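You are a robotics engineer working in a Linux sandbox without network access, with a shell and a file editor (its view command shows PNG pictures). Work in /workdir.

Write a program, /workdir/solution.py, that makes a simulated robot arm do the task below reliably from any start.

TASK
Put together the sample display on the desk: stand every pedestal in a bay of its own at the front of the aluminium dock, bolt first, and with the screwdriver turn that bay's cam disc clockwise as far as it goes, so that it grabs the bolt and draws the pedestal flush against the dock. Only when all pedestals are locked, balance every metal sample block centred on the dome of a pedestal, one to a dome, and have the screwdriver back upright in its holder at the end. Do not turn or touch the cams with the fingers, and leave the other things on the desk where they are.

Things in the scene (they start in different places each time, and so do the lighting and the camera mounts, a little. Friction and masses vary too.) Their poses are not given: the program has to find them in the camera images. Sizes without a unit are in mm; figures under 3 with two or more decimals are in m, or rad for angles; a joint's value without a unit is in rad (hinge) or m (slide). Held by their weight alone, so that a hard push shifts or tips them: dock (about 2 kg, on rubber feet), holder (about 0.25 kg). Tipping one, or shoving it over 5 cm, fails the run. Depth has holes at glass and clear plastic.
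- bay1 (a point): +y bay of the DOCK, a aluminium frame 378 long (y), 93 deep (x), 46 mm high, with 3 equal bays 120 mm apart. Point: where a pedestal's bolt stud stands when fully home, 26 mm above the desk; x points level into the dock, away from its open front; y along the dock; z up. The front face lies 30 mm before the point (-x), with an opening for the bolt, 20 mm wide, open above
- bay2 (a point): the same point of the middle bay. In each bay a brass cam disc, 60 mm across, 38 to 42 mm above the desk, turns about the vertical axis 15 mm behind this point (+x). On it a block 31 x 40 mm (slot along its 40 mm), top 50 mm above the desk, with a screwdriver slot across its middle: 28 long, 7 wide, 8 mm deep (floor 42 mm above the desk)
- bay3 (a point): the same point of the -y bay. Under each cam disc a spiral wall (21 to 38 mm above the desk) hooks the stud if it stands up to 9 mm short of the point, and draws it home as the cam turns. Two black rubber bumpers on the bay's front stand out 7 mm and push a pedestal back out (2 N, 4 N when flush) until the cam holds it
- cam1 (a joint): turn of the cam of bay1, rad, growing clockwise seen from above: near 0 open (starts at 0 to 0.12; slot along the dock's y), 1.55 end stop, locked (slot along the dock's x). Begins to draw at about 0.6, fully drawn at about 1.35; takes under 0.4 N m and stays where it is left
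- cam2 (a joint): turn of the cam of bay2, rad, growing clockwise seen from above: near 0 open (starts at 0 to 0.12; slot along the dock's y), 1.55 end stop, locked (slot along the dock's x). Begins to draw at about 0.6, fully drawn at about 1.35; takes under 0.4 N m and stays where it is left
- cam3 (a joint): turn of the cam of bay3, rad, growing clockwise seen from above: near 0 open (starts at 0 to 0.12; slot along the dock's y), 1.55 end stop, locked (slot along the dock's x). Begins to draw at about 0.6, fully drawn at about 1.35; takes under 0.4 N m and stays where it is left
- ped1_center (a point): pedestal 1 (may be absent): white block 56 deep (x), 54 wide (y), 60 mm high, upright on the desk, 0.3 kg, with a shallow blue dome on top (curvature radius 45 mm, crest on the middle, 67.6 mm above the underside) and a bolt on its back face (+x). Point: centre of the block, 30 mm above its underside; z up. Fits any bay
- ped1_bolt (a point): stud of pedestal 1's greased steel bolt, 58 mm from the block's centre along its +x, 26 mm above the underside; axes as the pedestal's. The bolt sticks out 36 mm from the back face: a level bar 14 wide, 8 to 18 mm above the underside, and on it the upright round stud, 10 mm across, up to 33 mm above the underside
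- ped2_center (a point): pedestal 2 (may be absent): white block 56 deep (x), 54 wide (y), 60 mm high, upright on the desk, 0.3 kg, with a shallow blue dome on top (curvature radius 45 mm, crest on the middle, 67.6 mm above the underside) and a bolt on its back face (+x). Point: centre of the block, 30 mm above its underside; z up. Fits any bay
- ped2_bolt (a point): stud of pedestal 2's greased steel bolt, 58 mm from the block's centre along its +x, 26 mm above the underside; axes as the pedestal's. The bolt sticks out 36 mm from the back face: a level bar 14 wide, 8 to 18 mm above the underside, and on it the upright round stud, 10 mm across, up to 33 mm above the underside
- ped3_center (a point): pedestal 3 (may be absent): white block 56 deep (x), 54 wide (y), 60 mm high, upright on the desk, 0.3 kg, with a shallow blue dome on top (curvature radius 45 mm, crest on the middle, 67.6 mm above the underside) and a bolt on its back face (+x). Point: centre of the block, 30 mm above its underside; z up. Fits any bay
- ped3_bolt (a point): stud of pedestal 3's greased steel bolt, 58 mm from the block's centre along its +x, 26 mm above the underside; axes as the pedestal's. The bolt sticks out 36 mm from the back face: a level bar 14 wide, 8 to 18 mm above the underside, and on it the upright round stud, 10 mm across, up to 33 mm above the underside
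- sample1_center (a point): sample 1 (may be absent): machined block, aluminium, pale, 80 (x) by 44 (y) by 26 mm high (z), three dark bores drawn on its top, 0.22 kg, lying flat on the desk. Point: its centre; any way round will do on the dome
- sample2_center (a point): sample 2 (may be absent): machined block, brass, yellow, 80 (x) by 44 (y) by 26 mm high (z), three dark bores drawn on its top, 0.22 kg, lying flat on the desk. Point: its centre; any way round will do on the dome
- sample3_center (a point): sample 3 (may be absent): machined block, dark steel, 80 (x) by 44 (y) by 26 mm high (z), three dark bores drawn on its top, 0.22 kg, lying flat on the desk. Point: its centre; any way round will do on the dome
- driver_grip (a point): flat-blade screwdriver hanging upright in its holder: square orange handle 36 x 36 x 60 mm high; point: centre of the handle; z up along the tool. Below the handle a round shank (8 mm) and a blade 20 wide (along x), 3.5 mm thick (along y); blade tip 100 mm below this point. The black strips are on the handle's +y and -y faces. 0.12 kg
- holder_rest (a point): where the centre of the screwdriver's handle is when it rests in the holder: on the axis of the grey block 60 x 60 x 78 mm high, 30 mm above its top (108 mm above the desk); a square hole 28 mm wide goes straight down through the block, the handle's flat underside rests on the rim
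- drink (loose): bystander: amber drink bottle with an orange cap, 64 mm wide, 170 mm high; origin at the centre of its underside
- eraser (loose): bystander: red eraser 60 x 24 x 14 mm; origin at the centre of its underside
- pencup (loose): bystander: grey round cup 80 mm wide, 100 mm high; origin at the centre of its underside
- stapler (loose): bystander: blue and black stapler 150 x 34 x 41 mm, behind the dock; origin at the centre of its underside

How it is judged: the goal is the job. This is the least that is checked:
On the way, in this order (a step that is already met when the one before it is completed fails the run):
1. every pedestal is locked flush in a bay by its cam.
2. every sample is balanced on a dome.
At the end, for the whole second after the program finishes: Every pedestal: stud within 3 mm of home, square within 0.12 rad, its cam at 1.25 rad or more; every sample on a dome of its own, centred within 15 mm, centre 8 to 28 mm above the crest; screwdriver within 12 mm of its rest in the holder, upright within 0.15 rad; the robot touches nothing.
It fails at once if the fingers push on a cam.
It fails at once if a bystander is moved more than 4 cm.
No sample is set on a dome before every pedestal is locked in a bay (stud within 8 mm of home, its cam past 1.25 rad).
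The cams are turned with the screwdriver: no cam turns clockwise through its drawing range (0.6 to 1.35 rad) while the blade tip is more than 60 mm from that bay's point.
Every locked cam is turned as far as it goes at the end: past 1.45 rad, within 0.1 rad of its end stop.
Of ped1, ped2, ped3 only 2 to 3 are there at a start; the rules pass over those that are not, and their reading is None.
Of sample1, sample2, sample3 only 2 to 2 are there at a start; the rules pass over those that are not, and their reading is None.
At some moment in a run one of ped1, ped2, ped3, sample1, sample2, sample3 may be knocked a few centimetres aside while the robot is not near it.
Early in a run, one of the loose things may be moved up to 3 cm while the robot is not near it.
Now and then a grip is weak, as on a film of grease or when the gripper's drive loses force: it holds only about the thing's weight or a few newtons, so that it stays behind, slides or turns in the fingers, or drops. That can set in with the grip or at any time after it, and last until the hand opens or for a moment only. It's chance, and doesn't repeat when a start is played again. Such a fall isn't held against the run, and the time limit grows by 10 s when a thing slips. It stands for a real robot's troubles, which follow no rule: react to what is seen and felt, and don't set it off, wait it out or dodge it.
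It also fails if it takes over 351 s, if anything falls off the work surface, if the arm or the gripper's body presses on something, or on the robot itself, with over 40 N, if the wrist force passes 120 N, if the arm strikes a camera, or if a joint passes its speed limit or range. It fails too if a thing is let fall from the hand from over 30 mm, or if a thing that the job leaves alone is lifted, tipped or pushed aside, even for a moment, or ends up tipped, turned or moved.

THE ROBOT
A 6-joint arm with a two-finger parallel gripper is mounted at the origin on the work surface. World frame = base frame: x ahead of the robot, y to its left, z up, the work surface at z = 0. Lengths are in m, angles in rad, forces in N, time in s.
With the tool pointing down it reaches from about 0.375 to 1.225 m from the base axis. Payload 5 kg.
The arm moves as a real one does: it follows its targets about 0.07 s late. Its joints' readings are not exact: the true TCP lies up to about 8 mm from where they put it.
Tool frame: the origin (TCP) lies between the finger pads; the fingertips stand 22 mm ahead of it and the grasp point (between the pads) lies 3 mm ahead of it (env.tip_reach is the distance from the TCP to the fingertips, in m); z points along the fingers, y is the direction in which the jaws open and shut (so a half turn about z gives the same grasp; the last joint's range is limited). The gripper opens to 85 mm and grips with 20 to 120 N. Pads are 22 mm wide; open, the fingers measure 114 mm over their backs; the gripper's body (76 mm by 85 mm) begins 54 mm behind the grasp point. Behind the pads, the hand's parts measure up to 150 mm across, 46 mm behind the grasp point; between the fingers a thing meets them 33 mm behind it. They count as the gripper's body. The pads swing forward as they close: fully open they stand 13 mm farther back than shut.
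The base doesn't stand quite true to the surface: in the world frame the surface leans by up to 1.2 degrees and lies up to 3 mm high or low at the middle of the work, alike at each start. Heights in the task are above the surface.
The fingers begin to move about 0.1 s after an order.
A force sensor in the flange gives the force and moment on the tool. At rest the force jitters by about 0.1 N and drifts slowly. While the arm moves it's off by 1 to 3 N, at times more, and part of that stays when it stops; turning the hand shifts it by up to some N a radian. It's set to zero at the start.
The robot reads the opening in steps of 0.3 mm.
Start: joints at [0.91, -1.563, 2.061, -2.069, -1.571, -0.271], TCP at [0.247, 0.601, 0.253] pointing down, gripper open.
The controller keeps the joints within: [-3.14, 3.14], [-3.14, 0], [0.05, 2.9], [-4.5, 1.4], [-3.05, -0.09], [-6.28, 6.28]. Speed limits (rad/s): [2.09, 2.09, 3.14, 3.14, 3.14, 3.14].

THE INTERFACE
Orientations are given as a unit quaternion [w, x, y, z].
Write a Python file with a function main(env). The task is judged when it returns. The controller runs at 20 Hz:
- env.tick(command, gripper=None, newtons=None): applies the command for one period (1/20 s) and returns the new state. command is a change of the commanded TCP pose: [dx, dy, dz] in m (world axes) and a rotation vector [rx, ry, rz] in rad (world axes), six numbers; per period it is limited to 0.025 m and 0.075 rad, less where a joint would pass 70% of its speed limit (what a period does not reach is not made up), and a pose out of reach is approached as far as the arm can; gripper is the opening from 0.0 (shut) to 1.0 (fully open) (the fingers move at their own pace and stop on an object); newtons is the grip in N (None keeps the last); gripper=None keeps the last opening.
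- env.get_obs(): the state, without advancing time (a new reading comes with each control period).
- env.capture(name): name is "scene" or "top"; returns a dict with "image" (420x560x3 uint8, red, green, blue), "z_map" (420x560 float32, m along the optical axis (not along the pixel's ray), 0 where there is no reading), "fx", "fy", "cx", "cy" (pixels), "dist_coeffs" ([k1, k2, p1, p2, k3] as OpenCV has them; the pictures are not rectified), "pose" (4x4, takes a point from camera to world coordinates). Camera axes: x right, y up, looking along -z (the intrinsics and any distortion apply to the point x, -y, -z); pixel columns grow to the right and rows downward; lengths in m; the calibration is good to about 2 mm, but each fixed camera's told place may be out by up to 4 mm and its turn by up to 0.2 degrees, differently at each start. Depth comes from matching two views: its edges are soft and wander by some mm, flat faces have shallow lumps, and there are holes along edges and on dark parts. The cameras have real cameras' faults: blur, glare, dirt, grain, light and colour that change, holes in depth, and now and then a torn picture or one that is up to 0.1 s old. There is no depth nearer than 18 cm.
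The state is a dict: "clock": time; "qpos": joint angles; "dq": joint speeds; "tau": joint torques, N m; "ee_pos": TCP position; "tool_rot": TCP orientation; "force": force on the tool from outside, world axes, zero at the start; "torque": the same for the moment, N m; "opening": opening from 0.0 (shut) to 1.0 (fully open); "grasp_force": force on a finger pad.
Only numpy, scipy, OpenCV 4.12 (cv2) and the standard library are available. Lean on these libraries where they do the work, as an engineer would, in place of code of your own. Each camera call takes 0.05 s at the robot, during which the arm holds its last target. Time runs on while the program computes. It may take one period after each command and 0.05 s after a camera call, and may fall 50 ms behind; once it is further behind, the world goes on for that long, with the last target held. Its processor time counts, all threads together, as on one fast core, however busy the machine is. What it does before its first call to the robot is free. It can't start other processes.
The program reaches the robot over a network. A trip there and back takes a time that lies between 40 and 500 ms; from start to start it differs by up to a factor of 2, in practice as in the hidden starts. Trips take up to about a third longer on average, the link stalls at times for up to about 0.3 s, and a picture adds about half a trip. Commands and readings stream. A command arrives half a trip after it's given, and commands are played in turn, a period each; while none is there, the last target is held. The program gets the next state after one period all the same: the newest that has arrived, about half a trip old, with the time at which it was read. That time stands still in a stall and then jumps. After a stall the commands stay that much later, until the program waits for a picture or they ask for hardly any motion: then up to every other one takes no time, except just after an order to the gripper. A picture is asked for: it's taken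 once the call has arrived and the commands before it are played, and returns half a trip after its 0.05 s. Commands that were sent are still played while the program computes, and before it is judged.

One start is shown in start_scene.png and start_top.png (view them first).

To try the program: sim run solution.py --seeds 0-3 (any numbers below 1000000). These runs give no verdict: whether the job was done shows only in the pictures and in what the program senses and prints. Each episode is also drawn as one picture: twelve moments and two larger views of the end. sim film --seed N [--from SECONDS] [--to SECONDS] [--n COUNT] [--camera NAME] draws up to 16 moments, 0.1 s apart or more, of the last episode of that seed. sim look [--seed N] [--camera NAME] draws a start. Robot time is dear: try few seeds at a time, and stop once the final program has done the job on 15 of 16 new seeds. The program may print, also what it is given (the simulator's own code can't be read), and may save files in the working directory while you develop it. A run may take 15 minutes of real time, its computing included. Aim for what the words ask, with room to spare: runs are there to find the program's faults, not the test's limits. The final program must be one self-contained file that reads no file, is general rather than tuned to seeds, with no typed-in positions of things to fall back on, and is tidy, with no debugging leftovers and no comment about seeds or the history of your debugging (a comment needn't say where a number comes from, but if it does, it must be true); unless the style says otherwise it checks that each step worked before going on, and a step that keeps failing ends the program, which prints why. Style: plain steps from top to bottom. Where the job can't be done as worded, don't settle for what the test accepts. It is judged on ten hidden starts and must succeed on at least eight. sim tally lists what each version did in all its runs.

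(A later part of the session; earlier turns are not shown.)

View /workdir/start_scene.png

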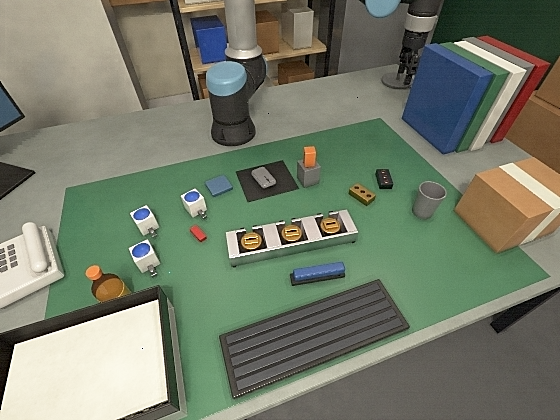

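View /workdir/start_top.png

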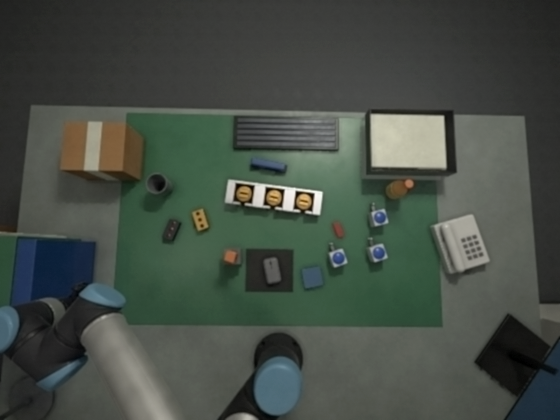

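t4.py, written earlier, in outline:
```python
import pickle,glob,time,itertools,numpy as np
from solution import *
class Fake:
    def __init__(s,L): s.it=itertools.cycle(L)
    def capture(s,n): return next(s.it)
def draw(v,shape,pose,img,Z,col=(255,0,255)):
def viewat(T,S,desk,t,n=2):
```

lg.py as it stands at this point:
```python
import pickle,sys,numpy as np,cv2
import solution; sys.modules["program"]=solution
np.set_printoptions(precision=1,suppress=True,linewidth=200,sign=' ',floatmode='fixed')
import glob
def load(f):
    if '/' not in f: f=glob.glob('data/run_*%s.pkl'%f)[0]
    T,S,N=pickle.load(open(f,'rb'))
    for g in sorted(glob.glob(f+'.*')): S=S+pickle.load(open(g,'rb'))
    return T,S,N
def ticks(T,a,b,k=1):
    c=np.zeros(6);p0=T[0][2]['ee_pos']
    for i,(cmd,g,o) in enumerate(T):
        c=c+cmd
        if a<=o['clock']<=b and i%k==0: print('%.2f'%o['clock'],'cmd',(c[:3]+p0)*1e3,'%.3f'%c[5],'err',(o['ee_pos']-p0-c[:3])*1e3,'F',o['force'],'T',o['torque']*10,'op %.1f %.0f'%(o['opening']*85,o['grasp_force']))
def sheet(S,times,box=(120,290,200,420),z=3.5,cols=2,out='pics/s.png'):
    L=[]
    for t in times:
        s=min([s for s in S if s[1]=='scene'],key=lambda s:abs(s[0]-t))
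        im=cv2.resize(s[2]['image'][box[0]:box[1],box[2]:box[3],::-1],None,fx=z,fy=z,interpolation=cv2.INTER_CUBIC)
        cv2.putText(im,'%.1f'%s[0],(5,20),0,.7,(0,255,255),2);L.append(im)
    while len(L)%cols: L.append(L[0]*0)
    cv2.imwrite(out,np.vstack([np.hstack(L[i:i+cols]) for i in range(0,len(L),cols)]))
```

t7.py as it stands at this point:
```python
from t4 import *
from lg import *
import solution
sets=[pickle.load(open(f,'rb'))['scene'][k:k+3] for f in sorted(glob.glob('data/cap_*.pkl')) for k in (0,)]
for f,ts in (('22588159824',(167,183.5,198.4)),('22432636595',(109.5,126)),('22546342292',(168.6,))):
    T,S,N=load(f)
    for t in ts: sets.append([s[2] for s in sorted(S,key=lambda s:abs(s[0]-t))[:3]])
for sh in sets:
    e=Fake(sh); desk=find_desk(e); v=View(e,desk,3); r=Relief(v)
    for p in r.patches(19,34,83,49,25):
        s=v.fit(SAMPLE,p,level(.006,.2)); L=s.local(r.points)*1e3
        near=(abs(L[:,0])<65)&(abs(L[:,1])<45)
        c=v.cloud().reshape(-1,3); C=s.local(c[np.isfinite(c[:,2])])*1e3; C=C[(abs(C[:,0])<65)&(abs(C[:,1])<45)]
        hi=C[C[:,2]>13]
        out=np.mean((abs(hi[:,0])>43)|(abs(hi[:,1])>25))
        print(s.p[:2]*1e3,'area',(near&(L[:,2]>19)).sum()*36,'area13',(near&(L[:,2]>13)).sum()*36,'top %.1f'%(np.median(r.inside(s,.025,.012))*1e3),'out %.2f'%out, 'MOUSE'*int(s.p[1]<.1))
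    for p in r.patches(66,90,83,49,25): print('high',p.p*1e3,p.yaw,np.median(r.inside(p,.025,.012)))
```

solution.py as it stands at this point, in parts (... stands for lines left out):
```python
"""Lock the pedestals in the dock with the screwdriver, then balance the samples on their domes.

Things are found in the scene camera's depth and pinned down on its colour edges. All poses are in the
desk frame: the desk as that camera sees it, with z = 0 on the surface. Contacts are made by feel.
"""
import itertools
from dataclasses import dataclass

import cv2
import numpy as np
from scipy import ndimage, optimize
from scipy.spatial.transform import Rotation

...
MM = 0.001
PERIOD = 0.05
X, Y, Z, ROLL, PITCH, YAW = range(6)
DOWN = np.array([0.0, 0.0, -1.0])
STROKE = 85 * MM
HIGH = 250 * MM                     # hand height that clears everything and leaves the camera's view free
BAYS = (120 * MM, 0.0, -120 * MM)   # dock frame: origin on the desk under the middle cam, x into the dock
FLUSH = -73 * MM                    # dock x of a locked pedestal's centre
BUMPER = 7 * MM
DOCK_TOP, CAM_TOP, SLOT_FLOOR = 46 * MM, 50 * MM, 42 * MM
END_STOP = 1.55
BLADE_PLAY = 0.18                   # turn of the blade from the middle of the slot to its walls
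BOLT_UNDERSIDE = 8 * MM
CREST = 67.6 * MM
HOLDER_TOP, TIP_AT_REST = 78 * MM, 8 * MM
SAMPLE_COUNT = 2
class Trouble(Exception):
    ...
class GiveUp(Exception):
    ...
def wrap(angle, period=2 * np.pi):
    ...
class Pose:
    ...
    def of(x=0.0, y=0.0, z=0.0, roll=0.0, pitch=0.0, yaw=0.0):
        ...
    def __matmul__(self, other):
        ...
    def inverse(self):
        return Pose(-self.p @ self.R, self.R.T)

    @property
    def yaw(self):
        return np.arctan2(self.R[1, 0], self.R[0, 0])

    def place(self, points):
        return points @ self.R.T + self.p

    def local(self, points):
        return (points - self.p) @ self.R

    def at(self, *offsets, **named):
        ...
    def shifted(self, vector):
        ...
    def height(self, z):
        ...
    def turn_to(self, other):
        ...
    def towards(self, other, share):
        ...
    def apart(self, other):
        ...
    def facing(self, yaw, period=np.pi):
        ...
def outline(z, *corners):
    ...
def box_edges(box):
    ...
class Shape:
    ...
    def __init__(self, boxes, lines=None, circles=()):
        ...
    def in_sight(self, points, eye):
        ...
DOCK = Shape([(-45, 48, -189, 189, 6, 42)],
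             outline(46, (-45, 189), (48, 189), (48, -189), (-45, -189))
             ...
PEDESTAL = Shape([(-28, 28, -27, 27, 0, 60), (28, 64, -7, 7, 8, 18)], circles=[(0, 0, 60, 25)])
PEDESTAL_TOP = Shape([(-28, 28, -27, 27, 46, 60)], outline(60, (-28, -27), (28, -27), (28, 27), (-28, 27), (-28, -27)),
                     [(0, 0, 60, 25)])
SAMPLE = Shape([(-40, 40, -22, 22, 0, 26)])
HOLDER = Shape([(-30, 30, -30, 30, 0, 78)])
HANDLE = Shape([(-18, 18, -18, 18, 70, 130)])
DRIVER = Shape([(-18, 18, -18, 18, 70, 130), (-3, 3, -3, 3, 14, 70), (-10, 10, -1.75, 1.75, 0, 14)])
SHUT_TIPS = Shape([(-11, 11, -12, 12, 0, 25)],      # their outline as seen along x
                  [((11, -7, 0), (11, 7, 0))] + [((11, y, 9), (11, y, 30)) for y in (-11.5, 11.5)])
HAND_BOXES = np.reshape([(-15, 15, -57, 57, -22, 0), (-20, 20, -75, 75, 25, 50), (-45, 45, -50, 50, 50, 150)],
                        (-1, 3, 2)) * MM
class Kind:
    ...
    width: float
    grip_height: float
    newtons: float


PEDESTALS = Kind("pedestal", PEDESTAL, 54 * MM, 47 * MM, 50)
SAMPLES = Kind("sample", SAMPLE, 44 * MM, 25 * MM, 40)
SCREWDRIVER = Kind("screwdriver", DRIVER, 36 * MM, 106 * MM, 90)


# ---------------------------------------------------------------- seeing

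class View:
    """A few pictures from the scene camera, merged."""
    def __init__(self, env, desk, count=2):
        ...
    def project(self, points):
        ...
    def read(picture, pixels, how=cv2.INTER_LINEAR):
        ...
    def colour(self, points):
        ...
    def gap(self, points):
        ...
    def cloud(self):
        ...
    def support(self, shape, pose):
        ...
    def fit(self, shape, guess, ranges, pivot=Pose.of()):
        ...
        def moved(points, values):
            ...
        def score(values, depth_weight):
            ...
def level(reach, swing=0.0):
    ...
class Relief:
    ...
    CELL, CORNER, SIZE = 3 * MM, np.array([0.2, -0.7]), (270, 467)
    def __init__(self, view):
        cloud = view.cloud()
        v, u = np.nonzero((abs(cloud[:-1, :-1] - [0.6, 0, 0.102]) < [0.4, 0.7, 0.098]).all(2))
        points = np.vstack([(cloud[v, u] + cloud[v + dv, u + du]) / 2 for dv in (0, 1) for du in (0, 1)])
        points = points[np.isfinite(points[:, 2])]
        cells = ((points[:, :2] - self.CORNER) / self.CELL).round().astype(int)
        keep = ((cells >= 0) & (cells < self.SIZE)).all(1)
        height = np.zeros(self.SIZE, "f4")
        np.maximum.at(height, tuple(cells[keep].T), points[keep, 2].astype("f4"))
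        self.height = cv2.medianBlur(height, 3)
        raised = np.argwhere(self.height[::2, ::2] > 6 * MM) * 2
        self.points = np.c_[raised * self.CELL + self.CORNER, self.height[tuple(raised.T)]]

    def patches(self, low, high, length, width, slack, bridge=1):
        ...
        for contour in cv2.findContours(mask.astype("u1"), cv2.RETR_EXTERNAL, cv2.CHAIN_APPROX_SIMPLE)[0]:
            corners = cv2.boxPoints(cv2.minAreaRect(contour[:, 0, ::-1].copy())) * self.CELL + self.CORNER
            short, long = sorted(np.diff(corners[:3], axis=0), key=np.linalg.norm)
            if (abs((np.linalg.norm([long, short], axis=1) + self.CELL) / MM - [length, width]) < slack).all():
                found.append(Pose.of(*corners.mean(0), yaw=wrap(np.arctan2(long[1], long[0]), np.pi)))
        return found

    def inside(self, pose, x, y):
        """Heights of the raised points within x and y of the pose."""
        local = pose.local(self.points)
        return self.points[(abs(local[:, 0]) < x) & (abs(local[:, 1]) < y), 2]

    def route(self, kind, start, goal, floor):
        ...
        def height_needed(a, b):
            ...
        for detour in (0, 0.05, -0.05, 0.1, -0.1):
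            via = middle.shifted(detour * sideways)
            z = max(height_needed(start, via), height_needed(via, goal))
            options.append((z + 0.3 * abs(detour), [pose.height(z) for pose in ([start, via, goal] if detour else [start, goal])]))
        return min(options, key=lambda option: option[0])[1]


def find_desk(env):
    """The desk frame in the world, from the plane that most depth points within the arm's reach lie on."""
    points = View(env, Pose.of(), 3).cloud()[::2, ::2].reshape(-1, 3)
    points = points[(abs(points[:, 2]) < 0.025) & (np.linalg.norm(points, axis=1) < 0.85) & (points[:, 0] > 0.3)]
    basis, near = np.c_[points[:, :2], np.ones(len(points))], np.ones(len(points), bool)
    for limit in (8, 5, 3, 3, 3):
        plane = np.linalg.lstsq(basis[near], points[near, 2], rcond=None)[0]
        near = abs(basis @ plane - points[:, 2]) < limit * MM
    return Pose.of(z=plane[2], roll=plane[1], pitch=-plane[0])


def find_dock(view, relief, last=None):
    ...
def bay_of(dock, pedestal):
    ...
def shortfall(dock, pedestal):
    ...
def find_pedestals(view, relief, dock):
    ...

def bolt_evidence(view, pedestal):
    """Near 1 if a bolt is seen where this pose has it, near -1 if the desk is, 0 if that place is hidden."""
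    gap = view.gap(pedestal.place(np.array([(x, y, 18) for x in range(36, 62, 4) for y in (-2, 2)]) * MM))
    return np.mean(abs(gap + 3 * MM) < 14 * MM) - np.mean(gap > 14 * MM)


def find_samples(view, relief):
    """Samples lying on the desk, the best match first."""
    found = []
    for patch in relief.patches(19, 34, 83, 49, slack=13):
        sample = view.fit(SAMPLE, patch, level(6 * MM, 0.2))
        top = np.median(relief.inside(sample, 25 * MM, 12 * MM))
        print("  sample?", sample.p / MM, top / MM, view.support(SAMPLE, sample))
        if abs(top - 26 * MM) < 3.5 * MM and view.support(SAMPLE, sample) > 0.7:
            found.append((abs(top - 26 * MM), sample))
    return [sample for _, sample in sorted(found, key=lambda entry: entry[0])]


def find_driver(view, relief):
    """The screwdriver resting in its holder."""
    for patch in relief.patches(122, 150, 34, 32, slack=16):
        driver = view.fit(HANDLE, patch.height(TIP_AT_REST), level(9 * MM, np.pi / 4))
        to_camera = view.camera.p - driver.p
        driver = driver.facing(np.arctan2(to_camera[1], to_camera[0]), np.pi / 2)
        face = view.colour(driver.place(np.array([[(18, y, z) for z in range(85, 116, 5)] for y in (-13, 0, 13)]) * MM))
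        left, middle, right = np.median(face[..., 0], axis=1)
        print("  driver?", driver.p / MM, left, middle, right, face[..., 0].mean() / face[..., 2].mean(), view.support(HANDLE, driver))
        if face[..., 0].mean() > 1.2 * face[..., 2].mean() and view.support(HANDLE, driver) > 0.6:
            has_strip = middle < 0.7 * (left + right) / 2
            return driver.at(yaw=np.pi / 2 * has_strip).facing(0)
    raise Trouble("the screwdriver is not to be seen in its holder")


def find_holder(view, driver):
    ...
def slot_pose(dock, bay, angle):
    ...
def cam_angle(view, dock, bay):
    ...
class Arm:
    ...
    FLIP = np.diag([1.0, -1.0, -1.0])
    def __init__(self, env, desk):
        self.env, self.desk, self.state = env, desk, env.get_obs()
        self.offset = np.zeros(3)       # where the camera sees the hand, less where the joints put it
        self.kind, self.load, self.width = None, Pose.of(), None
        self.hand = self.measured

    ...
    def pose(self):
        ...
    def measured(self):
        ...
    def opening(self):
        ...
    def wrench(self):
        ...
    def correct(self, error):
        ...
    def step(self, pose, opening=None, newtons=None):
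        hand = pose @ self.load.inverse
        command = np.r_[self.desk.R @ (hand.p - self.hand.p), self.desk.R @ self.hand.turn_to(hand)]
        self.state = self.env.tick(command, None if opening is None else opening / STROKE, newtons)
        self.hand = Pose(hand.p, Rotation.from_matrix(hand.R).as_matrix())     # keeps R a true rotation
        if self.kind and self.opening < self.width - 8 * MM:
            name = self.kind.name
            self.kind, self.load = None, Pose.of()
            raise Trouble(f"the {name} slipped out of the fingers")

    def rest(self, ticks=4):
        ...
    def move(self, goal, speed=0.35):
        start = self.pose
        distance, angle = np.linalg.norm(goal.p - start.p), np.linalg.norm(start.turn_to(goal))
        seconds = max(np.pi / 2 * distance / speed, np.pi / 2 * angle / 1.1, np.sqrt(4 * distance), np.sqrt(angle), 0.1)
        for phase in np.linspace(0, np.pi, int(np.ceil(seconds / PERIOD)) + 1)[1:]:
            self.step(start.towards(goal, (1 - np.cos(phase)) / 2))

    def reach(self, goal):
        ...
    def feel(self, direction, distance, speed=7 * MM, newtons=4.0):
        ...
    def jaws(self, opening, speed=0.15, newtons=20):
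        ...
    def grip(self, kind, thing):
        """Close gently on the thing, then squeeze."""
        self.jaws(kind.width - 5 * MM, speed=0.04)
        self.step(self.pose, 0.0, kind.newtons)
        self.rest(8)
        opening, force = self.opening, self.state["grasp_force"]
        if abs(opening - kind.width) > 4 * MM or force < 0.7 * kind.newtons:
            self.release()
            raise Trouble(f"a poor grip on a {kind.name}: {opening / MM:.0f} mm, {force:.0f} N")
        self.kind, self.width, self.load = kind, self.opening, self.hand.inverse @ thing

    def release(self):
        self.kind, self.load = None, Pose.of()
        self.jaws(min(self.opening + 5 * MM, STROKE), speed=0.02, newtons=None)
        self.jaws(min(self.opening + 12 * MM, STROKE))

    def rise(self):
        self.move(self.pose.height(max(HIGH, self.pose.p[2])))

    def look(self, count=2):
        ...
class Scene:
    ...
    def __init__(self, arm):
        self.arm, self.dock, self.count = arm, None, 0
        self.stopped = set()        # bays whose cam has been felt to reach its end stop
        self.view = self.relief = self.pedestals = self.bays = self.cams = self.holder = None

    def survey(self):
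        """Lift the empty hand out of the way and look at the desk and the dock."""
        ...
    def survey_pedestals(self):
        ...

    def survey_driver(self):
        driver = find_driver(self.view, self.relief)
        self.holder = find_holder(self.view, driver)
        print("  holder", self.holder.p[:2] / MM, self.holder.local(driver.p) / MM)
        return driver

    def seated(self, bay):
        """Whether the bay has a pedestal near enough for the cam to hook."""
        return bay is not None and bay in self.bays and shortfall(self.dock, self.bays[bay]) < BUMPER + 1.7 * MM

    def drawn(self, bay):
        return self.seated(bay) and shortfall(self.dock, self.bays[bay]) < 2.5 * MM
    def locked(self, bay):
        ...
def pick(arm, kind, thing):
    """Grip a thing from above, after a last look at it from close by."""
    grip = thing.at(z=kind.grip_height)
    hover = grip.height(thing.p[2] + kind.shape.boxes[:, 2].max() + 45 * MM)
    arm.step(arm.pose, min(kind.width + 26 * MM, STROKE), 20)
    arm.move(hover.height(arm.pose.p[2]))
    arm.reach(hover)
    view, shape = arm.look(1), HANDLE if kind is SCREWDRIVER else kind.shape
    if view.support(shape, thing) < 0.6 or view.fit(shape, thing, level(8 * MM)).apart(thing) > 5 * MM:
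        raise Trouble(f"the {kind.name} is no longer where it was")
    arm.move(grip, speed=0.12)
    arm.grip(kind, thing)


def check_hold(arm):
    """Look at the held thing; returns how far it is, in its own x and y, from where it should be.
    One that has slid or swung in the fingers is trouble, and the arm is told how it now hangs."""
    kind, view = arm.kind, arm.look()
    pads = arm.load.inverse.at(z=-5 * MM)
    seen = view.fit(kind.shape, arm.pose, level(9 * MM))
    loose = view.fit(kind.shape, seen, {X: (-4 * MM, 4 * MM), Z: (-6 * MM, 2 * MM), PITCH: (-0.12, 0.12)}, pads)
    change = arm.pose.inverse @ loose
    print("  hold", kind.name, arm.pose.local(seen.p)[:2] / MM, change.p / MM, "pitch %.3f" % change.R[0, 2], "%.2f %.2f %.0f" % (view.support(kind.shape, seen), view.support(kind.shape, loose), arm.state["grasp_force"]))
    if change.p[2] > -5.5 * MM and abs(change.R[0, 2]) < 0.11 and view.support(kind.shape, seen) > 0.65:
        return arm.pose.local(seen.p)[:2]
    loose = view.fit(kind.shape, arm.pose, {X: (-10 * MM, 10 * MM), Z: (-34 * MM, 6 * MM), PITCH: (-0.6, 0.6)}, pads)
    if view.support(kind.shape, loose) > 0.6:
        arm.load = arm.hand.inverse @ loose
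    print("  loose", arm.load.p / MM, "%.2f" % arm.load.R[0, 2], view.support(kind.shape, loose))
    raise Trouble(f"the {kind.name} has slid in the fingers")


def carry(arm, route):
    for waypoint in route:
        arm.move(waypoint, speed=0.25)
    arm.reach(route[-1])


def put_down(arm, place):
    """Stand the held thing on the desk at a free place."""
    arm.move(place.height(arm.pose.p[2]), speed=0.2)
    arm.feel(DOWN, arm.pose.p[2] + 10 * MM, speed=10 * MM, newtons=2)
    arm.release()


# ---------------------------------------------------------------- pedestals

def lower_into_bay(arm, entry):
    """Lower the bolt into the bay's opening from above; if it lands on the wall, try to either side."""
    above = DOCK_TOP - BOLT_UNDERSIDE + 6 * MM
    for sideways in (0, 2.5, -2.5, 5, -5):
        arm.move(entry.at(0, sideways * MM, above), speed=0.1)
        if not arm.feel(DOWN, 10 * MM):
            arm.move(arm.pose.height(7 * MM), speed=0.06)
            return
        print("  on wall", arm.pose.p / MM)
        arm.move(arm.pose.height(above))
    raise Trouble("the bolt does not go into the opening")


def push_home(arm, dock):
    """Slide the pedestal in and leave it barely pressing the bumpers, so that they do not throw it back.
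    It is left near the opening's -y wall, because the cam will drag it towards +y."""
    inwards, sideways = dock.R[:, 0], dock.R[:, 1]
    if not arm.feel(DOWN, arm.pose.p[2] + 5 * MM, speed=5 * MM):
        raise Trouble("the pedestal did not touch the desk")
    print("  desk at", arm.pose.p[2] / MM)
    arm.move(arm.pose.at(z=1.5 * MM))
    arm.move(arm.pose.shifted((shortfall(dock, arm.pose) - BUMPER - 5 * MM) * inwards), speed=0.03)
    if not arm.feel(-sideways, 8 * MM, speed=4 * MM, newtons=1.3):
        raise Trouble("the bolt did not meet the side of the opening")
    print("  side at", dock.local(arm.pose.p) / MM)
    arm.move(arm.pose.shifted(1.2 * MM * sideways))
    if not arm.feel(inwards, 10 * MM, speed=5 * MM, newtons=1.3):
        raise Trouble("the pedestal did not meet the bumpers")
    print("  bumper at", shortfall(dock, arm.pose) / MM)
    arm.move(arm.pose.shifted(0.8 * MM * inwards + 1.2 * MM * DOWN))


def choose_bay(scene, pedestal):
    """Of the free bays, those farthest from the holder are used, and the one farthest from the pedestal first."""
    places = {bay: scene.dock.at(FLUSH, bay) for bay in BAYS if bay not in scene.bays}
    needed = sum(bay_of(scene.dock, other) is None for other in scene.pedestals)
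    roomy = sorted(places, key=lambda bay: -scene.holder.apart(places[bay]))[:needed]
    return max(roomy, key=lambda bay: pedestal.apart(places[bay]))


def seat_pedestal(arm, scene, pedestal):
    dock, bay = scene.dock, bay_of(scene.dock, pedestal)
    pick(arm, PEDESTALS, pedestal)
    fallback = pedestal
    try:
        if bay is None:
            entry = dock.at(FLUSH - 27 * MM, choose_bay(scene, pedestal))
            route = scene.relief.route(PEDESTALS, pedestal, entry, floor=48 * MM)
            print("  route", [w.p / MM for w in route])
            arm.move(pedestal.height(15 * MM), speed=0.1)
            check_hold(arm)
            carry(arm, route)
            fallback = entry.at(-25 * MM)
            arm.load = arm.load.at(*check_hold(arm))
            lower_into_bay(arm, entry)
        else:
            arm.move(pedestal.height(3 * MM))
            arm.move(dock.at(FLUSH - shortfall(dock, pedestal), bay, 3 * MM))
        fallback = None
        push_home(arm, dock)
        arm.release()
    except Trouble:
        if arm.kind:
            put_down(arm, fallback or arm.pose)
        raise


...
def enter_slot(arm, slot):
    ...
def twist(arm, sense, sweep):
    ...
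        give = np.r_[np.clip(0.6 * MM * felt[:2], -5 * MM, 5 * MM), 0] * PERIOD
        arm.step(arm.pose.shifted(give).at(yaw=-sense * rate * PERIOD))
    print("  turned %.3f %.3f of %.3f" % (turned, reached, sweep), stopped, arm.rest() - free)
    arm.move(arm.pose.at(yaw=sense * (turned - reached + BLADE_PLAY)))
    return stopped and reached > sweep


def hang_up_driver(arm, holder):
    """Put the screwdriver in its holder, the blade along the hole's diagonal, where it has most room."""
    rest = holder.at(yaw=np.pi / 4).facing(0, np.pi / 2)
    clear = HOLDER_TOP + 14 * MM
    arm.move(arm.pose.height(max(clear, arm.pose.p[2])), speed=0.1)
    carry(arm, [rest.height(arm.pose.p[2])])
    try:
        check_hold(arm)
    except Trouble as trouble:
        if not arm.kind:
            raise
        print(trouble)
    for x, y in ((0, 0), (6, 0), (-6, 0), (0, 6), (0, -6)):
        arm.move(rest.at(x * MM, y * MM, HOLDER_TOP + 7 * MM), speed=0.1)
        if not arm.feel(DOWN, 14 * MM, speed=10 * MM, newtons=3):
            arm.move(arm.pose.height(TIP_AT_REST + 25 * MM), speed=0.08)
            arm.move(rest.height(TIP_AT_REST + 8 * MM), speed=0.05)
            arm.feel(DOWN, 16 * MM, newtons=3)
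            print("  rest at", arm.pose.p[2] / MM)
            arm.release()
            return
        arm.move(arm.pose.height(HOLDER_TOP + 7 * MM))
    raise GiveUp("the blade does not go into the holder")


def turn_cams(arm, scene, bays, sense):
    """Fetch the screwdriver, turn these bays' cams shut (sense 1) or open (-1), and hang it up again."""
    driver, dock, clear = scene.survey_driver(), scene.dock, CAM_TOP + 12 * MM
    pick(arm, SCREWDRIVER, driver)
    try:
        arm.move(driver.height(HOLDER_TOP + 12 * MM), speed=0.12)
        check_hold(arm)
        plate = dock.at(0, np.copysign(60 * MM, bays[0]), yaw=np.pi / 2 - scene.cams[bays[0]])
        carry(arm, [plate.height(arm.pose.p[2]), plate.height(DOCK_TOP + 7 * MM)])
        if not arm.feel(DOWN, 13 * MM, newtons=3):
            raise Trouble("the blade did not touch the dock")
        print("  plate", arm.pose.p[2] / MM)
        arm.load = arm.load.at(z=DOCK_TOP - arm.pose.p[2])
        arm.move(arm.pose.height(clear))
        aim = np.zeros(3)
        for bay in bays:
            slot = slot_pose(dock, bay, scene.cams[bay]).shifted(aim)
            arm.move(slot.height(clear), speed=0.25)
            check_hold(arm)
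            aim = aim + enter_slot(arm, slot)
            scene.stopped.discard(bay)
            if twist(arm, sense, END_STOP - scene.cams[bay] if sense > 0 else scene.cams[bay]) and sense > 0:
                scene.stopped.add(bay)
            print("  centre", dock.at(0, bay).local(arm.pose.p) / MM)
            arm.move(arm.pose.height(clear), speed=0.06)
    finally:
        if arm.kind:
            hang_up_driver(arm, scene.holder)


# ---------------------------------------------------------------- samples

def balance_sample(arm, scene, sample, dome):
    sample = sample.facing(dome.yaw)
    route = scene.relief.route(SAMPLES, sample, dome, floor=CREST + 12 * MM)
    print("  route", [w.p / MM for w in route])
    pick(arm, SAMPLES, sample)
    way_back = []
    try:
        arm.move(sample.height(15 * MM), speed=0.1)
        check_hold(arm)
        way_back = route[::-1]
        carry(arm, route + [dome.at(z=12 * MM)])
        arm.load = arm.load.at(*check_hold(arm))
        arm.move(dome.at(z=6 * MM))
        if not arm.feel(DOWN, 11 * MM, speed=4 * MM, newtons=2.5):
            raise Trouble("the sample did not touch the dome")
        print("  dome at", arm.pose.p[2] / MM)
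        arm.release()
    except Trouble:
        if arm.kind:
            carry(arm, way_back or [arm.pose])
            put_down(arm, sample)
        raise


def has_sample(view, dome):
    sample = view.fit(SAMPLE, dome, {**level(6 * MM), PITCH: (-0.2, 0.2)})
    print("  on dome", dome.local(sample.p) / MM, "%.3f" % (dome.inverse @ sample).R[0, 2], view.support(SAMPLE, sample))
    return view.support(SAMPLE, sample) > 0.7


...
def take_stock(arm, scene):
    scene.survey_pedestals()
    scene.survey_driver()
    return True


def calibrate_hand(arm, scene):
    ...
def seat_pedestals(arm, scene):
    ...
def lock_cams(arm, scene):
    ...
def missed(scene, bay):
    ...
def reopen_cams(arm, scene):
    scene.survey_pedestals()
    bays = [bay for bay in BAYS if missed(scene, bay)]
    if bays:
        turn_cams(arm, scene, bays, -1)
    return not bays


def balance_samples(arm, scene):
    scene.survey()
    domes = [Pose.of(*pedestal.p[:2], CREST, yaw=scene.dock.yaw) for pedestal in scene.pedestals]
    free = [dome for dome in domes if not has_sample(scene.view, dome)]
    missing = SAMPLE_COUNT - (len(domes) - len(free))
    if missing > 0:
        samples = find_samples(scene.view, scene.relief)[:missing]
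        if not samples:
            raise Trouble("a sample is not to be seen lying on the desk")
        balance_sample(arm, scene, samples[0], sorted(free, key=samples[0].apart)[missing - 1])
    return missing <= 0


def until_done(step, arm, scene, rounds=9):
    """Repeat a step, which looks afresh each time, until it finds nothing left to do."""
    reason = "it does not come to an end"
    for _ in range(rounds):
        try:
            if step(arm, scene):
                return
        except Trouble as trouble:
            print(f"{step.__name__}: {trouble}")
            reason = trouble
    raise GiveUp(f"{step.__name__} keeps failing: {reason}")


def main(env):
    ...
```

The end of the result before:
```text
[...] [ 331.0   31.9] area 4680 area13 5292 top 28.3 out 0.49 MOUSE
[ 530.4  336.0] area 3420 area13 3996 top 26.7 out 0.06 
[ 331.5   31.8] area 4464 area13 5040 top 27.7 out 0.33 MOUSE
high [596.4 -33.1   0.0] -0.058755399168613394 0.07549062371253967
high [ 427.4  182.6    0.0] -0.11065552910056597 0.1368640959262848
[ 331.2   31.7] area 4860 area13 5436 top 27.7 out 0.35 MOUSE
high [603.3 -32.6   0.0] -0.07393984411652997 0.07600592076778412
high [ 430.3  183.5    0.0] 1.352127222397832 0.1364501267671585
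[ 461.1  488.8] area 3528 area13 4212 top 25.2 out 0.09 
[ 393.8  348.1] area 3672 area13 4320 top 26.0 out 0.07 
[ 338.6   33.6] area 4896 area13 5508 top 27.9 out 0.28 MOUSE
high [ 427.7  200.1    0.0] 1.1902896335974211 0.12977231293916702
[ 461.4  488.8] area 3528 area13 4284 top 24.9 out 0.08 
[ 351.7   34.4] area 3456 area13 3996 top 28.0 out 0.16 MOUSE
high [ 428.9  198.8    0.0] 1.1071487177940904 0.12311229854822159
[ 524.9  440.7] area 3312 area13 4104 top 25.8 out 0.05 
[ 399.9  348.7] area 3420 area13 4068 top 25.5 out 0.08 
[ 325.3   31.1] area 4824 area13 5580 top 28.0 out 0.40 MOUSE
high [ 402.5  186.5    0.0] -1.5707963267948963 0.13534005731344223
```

```bash
cd /workdir; cp solution.py v1.py; python3 - <<'E'
s=open('solution.py').read()
def rep(a,b):
    global s
    assert a in s,a
    s=s.replace(a,b)
def between(a,b,new):
    global s
    i=s.index(a); j=s.index(b,i); s=s[:i]+new+s[j:]
rep("from dataclasses import dataclass","from dataclasses import dataclass, replace")
rep("106 * MM, 90)","106 * MM, 70)")
rep("        points = np.vstack([(cloud[v, u] +","        self.seen = cloud[v, u]\n        points = np.vstack([(cloud[v, u] +")
between("    def inside(self","def find_desk",'''    def top(self, pose):
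        """The height around a place."""
        i, j = ((pose.p[:2] - self.CORNER) / self.CELL).round().astype(int).clip(3, np.array(self.SIZE) - 4)
        return np.median(self.height[i - 3:i + 4, j - 3:j + 4])

    @staticmethod
    def under(boxes, local, margin):
        """For each box, which of the points lie within the margin of its footprint."""
        return ((local[:, :2] > boxes[:, None, :2, 0] - margin) & (local[:, :2] < boxes[:, None, :2, 1] + margin)).all(2)

    def forget(self, kind, thing):
        """Take a thing that is about to be carried off the list of obstacles."""
        self.points = self.points[~self.under(kind.shape.boxes, thing.local(self.points), 22 * MM).any(0)]

    def clearance(self, kind, pose):
        """The least height at which a held thing and the hand clear everything at this place."""
        boxes = np.vstack([kind.shape.boxes, HAND_BOXES + [[0], [0], [kind.grip_height]]])
        local = pose.upright.height(0).local(self.points[(abs(self.points[:, :2] - pose.p[:2]) < 0.11).all(1)])
        return np.max(local[:, 2] - boxes[:, 2, :1] + 3 * MM, where=self.under(boxes, local, 12 * MM), initial=0)

    def route(self, kind, start, goal, floor):
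        """Waypoints that carry a thing from start to goal, low but clear of everything else."""
        start = start.upright
        sideways = np.cross(DOWN, goal.p - start.p) / max(start.apart(goal), MM)
        options = []
        for detour in (0, 0.05, -0.05, 0.1, -0.1):
            corners = [start, start.towards(goal, 0.5).shifted(detour * sideways), goal] if detour else [start, goal]
            z = max(floor, *(self.clearance(kind, a.towards(b, share)) for a, b in zip(corners, corners[1:])
                             for share in np.linspace(0, 1, int(a.apart(b) / 0.025) + 2)))
            options.append((z + 0.3 * abs(detour), [corner.height(z) for corner in corners]))
        return min(options, key=lambda option: option[0])[1]

    def free_spot(self, kind, near):
        """The nearest place, well within the arm's reach, where a thing can be stood on the desk."""
        steps = np.linspace(-0.2, 0.2, 21)
        spots = [near.upright.height(0).shifted([x, y, 0]) for x in steps for y in steps]
        for spot in sorted(spots, key=near.apart):
            if 0.4 < np.linalg.norm(spot.p) < 0.8 and self.clearance(kind, spot) == 0:
                return spot
        raise GiveUp(f"there is no room to put the {kind.name} down")


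''')
rep("    def place(self, points):","""    @property
    def upright(self):
        return Pose.of(*self.p, yaw=self.yaw)

    def place(self, points):""")
between("def find_samples","def find_driver",'''def find_samples(view, relief):
    """Samples that lie flat, on the desk or on something such as the dock; the best match first."""
    found = []
    for patch in relief.patches(19, 42, 83, 49, slack=14) + relief.patches(69, 90, 83, 49, slack=14):
        base = relief.top(patch) - 26 * MM
        sample = view.fit(SAMPLE, patch.height(base if base > 5 * MM else 0), level(6 * MM, 0.2))
        if base > 5 * MM:
            sample = view.fit(SAMPLE, sample, {Z: (-4 * MM, 4 * MM), ROLL: (-0.3, 0.3), PITCH: (-0.3, 0.3)}, Pose.of(z=26 * MM))
        around = abs(sample.at(z=24 * MM).local(relief.seen)) / MM
        around = around[(around < [60, 40, 11]).all(1)]
        overhang = np.sum((around[:, :2] > [43, 25]).any(1)) / max(len(around), 1)
        print("  sample?", sample.p / MM, "%.2f %.2f %.2f" % (overhang, view.support(SAMPLE, sample), sample.R[2, 2]))
        if overhang < 0.22 and view.support(SAMPLE, sample) > 0.7:
            found.append((overhang, sample))
    return [sample for _, sample in sorted(found, key=lambda entry: entry[0])]


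''')
# grip watch
rep("        self.kind, self.load, self.width = None, Pose.of(), None\n","""        self.kind, self.load = None, Pose.of()      # what is held, and its pose in the hand
        self.squeeze, self.weakened = 0.0, False    # the pad force being watched, and whether it has dipped
""")
between("        if self.kind and self.opening < self.width","    def rest(",'''        if self.kind and self.opening < self.kind.width - 9 * MM:
            name = self.kind.name
            self.release()
            raise Trouble(f"the {name} slipped out of the fingers")
        self.weakened |= self.state["grasp_force"] < 0.65 * self.squeeze

    def check_grip(self):
        if self.weakened:
            self.squeeze, self.weakened = 0.0, False
            raise Trouble(f"the grip on the {self.kind.name} weakened")

''')
rep("""            self.step(start.towards(goal, (1 - np.cos(phase)) / 2))
""","""            if goal.p[2] < start.p[2] - MM:
                self.check_grip()
            self.step(start.towards(goal, (1 - np.cos(phase)) / 2))
        self.check_grip()
""")
rep("self.kind, self.width, self.load = kind, self.opening, self.hand.inverse @ thing","self.kind, self.load, self.squeeze = kind, self.hand.inverse @ thing, force")
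rep("""        self.kind, self.load = None, Pose.of()
        self.jaws(""","""        self.kind, self.load, self.squeeze, self.weakened = None, Pose.of(), 0.0, False
        self.jaws(""")
rep("self.move(self.pose.height(max(HIGH, self.pose.p[2])))","self.move(self.pose.upright.height(max(HIGH, self.pose.p[2])))")
rep("apart(thing) > 5 * MM","apart(thing) > 6 * MM")
between("def check_hold","# ---------------------------------------------------------------- pedestals",'''def check_hold(arm):
    """Look at the held thing; returns how far it is, in its own x and y, from where it should be."""
    kind, view, pads = arm.kind, arm.look(), arm.load.inverse
    seen = view.fit(kind.shape, arm.pose, level(9 * MM))
    loose = view.fit(kind.shape, seen, {X: (-4 * MM, 4 * MM), Z: (-8 * MM, 2 * MM), PITCH: (-0.15, 0.15)}, pads)
    change = arm.pose.inverse @ loose
    print("  hold", kind.name, arm.pose.local(seen.p)[:2] / MM, change.p / MM, "pitch %.3f" % change.R[0, 2], "%.2f %.2f %.0f" % (view.support(kind.shape, seen), view.support(kind.shape, loose), arm.state["grasp_force"]))
    arm.check_grip()
    if change.p[2] < -6 * MM or abs(change.R[0, 2]) > 0.12 or max(view.support(kind.shape, pose) for pose in (seen, loose)) < 0.65:
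        raise Trouble(f"the {kind.name} has slid in the fingers")
    return arm.pose.local(seen.p)[:2]


def learn_hold(arm):
    """After a slip, see how the thing now hangs in the fingers."""
    arm.squeeze, arm.weakened = 0.0, False
    shape, view, pads = arm.kind.shape, arm.look(), arm.load.inverse
    seen = view.fit(shape, arm.pose, {X: (-10 * MM, 10 * MM), Z: (-34 * MM, 4 * MM), PITCH: (-0.6, 0.6)}, pads)
    seen = view.fit(shape, seen, level(7 * MM))
    seen = view.fit(shape, seen, {X: (-4 * MM, 4 * MM), Z: (-6 * MM, 6 * MM), PITCH: (-0.1, 0.1)}, pads)
    print("  learn", arm.pose.local(seen.p) / MM, "%.2f" % (arm.pose.inverse @ seen).R[0, 2], view.support(shape, seen))
    if view.support(shape, seen) > 0.6:
        arm.load = arm.hand.inverse @ seen


def carry(arm, route):
    for waypoint in route:
        arm.move(waypoint, speed=0.25)
    arm.reach(route[-1])


def put_down(arm, scene):
    """After trouble, stand the held thing on the desk close by, so that it can be gripped afresh."""
    learn_hold(arm)
    if not (arm.kind is PEDESTALS and bay_of(scene.dock, arm.pose) is not None and shortfall(scene.dock, arm.pose) < 23 * MM):
        spot = scene.relief.free_spot(arm.kind, arm.pose)
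        carry(arm, scene.relief.route(arm.kind, arm.pose, spot, max(arm.pose.p[2], 15 * MM)) + [spot.height(15 * MM)])
    arm.feel(DOWN, 28 * MM, speed=8 * MM, newtons=2)
    arm.release()


''')
between("def push_home","def choose_bay",'''def push_home(arm, dock):
    """Slide the pedestal in and leave it barely pressing the bumpers, so that they do not throw it back."""
    inwards = dock.R[:, 0]
    if not arm.feel(DOWN, arm.pose.p[2] + 5 * MM, speed=5 * MM):
        raise Trouble("the pedestal did not touch the desk")
    print("  desk at", arm.pose.p[2] / MM)
    arm.move(arm.pose.at(z=1.5 * MM))
    arm.move(arm.pose.shifted((shortfall(dock, arm.pose) - BUMPER - 7 * MM) * inwards), speed=0.03)
    if not arm.feel(inwards, 12 * MM, speed=5 * MM, newtons=1.3):
        raise Trouble("the pedestal did not meet the bumpers")
    print("  bumper at", shortfall(dock, arm.pose) / MM)
    arm.move(arm.pose.shifted(0.6 * MM * inwards + 1.2 * MM * DOWN))


''')
rep("BUMPER + 1.7 * MM","BUMPER + 2 * MM")
rep("    fallback = pedestal\n","    scene.relief.forget(PEDESTALS, pedestal)\n")
rep("            fallback = entry.at(-25 * MM)\n","")
rep("        fallback = None\n","")
rep("put_down(arm, fallback or arm.pose)","put_down(arm, scene)")
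between("def hang_up_driver","def turn_cams",'''def hang_up_driver(arm, rest):
    """Put the screwdriver back as it was found; if the blade lands on the holder's rim, try to either side."""
    above = HOLDER_TOP + 8 * MM
    arm.move(arm.pose.height(max(above + 8 * MM, arm.pose.p[2])), speed=0.1)
    carry(arm, [rest.height(arm.pose.p[2])])
    if arm.squeeze:
        check_hold(arm)
    for x, y in ((0, 0), (5, 0), (-5, 0), (10, 0), (-10, 0)):
        arm.move(rest.at(x * MM, y * MM).height(above), speed=0.1)
        if not arm.feel(DOWN, 16 * MM, speed=10 * MM, newtons=3):
            arm.move(arm.pose.height(TIP_AT_REST + 10 * MM), speed=0.08)
            arm.feel(DOWN, 20 * MM, newtons=3)
            print("  rest at", x, arm.pose.p[2] / MM)
            arm.release()
            return
        arm.move(arm.pose.height(above))
    raise GiveUp("the blade does not go into the holder")


''')
rep("""    for x, y in ((0, 0), (5, 0), (-5, 0), (10, 0), (-10, 0)):
        arm.move(rest.at(x * MM, y * MM).height(above), speed=0.1)""","""    for x in (0, 5, -5, 10, -10):
        arm.move(rest.at(x * MM).height(above), speed=0.1)""")
rep("    pick(arm, SCREWDRIVER, driver)\n","    rest = Pose(scene.holder.p, driver.R)\n    pick(arm, SCREWDRIVER, driver)\n")
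rep("""    finally:
        if arm.kind:
            hang_up_driver(arm, scene.holder)
""","""        hang_up_driver(arm, rest)
    except Trouble:
        if arm.kind:
            arm.squeeze, arm.weakened = 0.0, False
            arm.move(arm.pose.height(max(arm.pose.p[2], HOLDER_TOP + 35 * MM)), speed=0.15)
            learn_hold(arm)
            hang_up_driver(arm, rest)
        raise
""")
between("def balance_sample(","def has_sample",'''def gauge_sample(arm, dome):
    """Touch the held sample's end against the pedestal's front, to know where along x it sits in the fingers."""
    touching = dome.at(-(28 + 40) * MM).height(46 * MM)
    start = touching.at(-12 * MM)
    carry(arm, [start.height(arm.pose.p[2]), start])
    if not arm.feel(dome.R[:, 0], 22 * MM, speed=5 * MM, newtons=1.5):
        raise Trouble("the sample did not touch the pedestal")
    error = arm.pose.local(touching.p)[0]
    print("  gauge", error / MM)
    arm.load = arm.load.at(error)
    arm.move(arm.pose.at(-4 * MM))
    arm.move(arm.pose.height(CREST + 12 * MM), speed=0.15)


def balance_sample(arm, scene, sample, dome):
    sample = sample.facing(dome.yaw)
    scene.relief.forget(SAMPLES, sample)
    route = scene.relief.route(SAMPLES, sample, dome, floor=max(CREST + 12 * MM, sample.p[2] + 15 * MM))
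    print("  route", [w.p / MM for w in route])
    pick(arm, SAMPLES, sample)
    try:
        arm.move(sample.shifted(-15 * MM * DOWN), speed=0.1)
        check_hold(arm)
        carry(arm, route + [dome.at(z=12 * MM)])
        arm.load = arm.load.at(y=check_hold(arm)[Y])
        gauge_sample(arm, dome)
        carry(arm, [dome.at(z=12 * MM), dome.at(z=7 * MM)])
        if not arm.feel(DOWN, 12 * MM, speed=4 * MM, newtons=2.5):
            raise Trouble("the sample did not touch the dome")
        print("  dome at", arm.pose.p[2] / MM)
        arm.release()
    except Trouble:
        if arm.kind:
            put_down(arm, scene)
        raise


''')
rep("""    scene.survey_driver()
    return True
""","""    scene.survey_driver()
    scene.first_relief, scene.first_samples = scene.relief, find_samples(scene.view, scene.relief)[:SAMPLE_COUNT]
    if len(scene.first_samples) < SAMPLE_COUNT:
        raise Trouble("not every sample is to be seen")
    return True
""")
rep("self.cams = self.holder = None\n","self.cams = self.holder = None\n        self.first_relief = self.first_samples = None\n        self.hand_error = {}        # per bay: how far to +y the fingers close of where they are sent\n")
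rep("    def seated(self, bay):",'''    def loose_samples(self):
        """Samples yet to be placed. What has lain there from the start and was no sample then is passed over."""
        return [sample for sample in find_samples(self.view, self.relief)
                if min(map(sample.apart, self.first_samples)) < 60 * MM
                or abs(self.first_relief.top(sample) - self.relief.top(sample)) > 10 * MM]

    def seated(self, bay):''')
between("def balance_samples","def until_done",'''def centre_pedestals(arm, scene):
    """A closing cam drags its pedestal to one side of the opening; close the fingers on it to centre it again."""
    scene.survey_pedestals()
    offsets = {bay: scene.dock.local(pedestal.p)[Y] - bay for bay, pedestal in scene.bays.items()}
    bays = [bay for bay in BAYS if bay in offsets and abs(offsets[bay]) > 1.6 * MM]
    for bay in bays:
        error = np.clip(scene.hand_error[bay] + offsets[bay], -3 * MM, 3 * MM) if bay in scene.hand_error else 0.0
        pick(arm, replace(PEDESTALS, newtons=25), scene.dock.at(FLUSH, bay - error))
        arm.release()
        arm.move(arm.pose.height(CREST + 40 * MM))
        scene.hand_error[bay] = error
    return not bays


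def balance_samples(arm, scene):
    scene.survey()
    domes = [Pose.of(*pedestal.p[:2], CREST, yaw=scene.dock.yaw) for pedestal in scene.pedestals]
    free = [dome for dome in domes if not has_sample(scene.view, dome)]
    missing = SAMPLE_COUNT - (len(domes) - len(free))
    if missing > 0:
        samples = scene.loose_samples()
        if not samples:
            raise Trouble("a sample is not to be seen lying flat")
        balance_sample(arm, scene, samples[0], max(free, key=scene.holder.apart))
    return missing <= 0


def check_driver(arm, scene):
    scene.survey()
    if scene.survey_driver().apart(scene.holder) > 10 * MM:
        raise Trouble("the screwdriver is not in the middle of its holder")
    return True


''')
rep("""        scene.survey_driver()
        until_done(balance_samples""","""        until_done(check_driver, arm, scene)
        until_done(centre_pedestals, arm, scene)
        until_done(balance_samples""")
open('solution.py','w').write(s)
E
cat > t8.py <<'E'
from t4 import *
from lg import *
for f,ts in (('22588159824',(167,183.5,198.4)),('22432636595',(109.5,126))):
    T,S,N=load(f)
    for t in ts:
        e=Fake([s[2] for s in sorted(S,key=lambda s:abs(s[0]-t))[:3]]); desk=find_desk(e); v=View(e,desk,3); r=Relief(v); print(t)
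        for s in find_samples(v,r):
            r.forget(SAMPLES,s); t0=time.process_time(); print(r.free_spot(SAMPLES,s).p*1e3, [w.p*1e3 for w in r.route(SAMPLES,s,Pose.of(.53,-.12),.08)],time.process_time()-t0)
E
python3 t8.py
```

```text
167
  sample? [ 634.3 -139.8   13.9] 0.49 0.47 0.91
  sample? [ 583.8 -140.6   19.8] 0.60 0.60 1.00
  sample? [581.2 -21.7  20.2] 0.62 0.57 1.00
  sample? [ 530.5  336.0    0.0] 0.04 1.00 1.00
  sample? [ 373.3  384.6    0.0] 0.07 0.96 1.00
  sample? [ 331.0   31.9    0.0] 0.38 1.00 1.00
[ 530.5  336.0    0.0] [array([ 530.5,  336.0,   80.0]), array([ 530.0, -120.0,   80.0])] 0.07803476299999978
[ 373.3  384.6    0.0] [array([ 373.3,  384.6,   83.8]), array([ 356.1,  102.6,   83.8]), array([ 530.0, -120.0,   83.8])] 0.08502933699999993
183.5
  sample? [ 568.3   81.4   18.7] 0.49 0.64 0.99
  sample? [ 573.4 -177.5   19.8] 0.45 0.60 0.91
  sample? [ 530.4  336.0    0.0] 0.06 1.00 1.00
  sample? [ 331.5   31.8    0.0] 0.33 1.00 1.00
  sample? [601.6 -32.6  50.0] 0.05 1.00 1.00
[701.6 -92.6   0.0] [array([601.6, -32.6,  80.0]), array([ 530.0, -120.0,   80.0])] 0.09260743000000105
[ 530.4  336.0    0.0] [array([ 530.4,  336.0,   80.0]), array([ 530.0, -120.0,   80.0])] 0.0741315930000006
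198.4
  sample? [ 580.9 -141.5   18.3] 0.59 0.63 1.00
  sample? [ 589.5   69.7   19.8] 0.41 0.68 0.92
  sample? [606.8 -32.6  50.3] 0.15 0.98 1.00
[706.8 -92.6   0.0] [array([606.8, -32.6,  80.0]), array([ 606.0, -109.3,   80.0]), array([ 530.0, -120.0,   80.0])] 0.09350550100000099
109.5
  sample? [623.3 -82.9  24.4] 0.50 0.51 0.94
  sample? [ 600.9   28.5   19.7] 0.57 0.59 0.99
  sample? [ 461.1  488.8    0.0] 0.09 1.00 1.00
  sample? [ 393.8  348.1    0.0] 0.07 0.98 1.00
[ 393.8  348.1    0.0] [array([ 393.8,  348.1,  140.3]), array([ 530.0, -120.0,  140.3])] 0.08024695800000003
[ 461.1  488.8    0.0] [array([ 461.1,  488.8,   80.0]), array([ 545.2,  190.0,   80.0]), array([ 530.0, -120.0,   80.0])] 0.09214622500000047
126
  sample? [ 602.3   28.7   20.2] 0.57 0.60 0.99
  sample? [ 461.4  488.8    0.0] 0.08 0.96 1.00
  sample? [ 351.7   34.4    0.0] 0.16 0.95 1.00
[ 461.4  488.8    0.0] [array([ 461.4,  488.8,   98.9]), array([ 545.4,  190.0,   98.9]), array([ 530.0, -120.0,   98.9])] 0.0869298289999989
[ 411.7   34.4    0.0] [array([ 351.7,   34.4,   98.9]), array([ 530.0, -120.0,   98.9])] 0.055250380000000376
```

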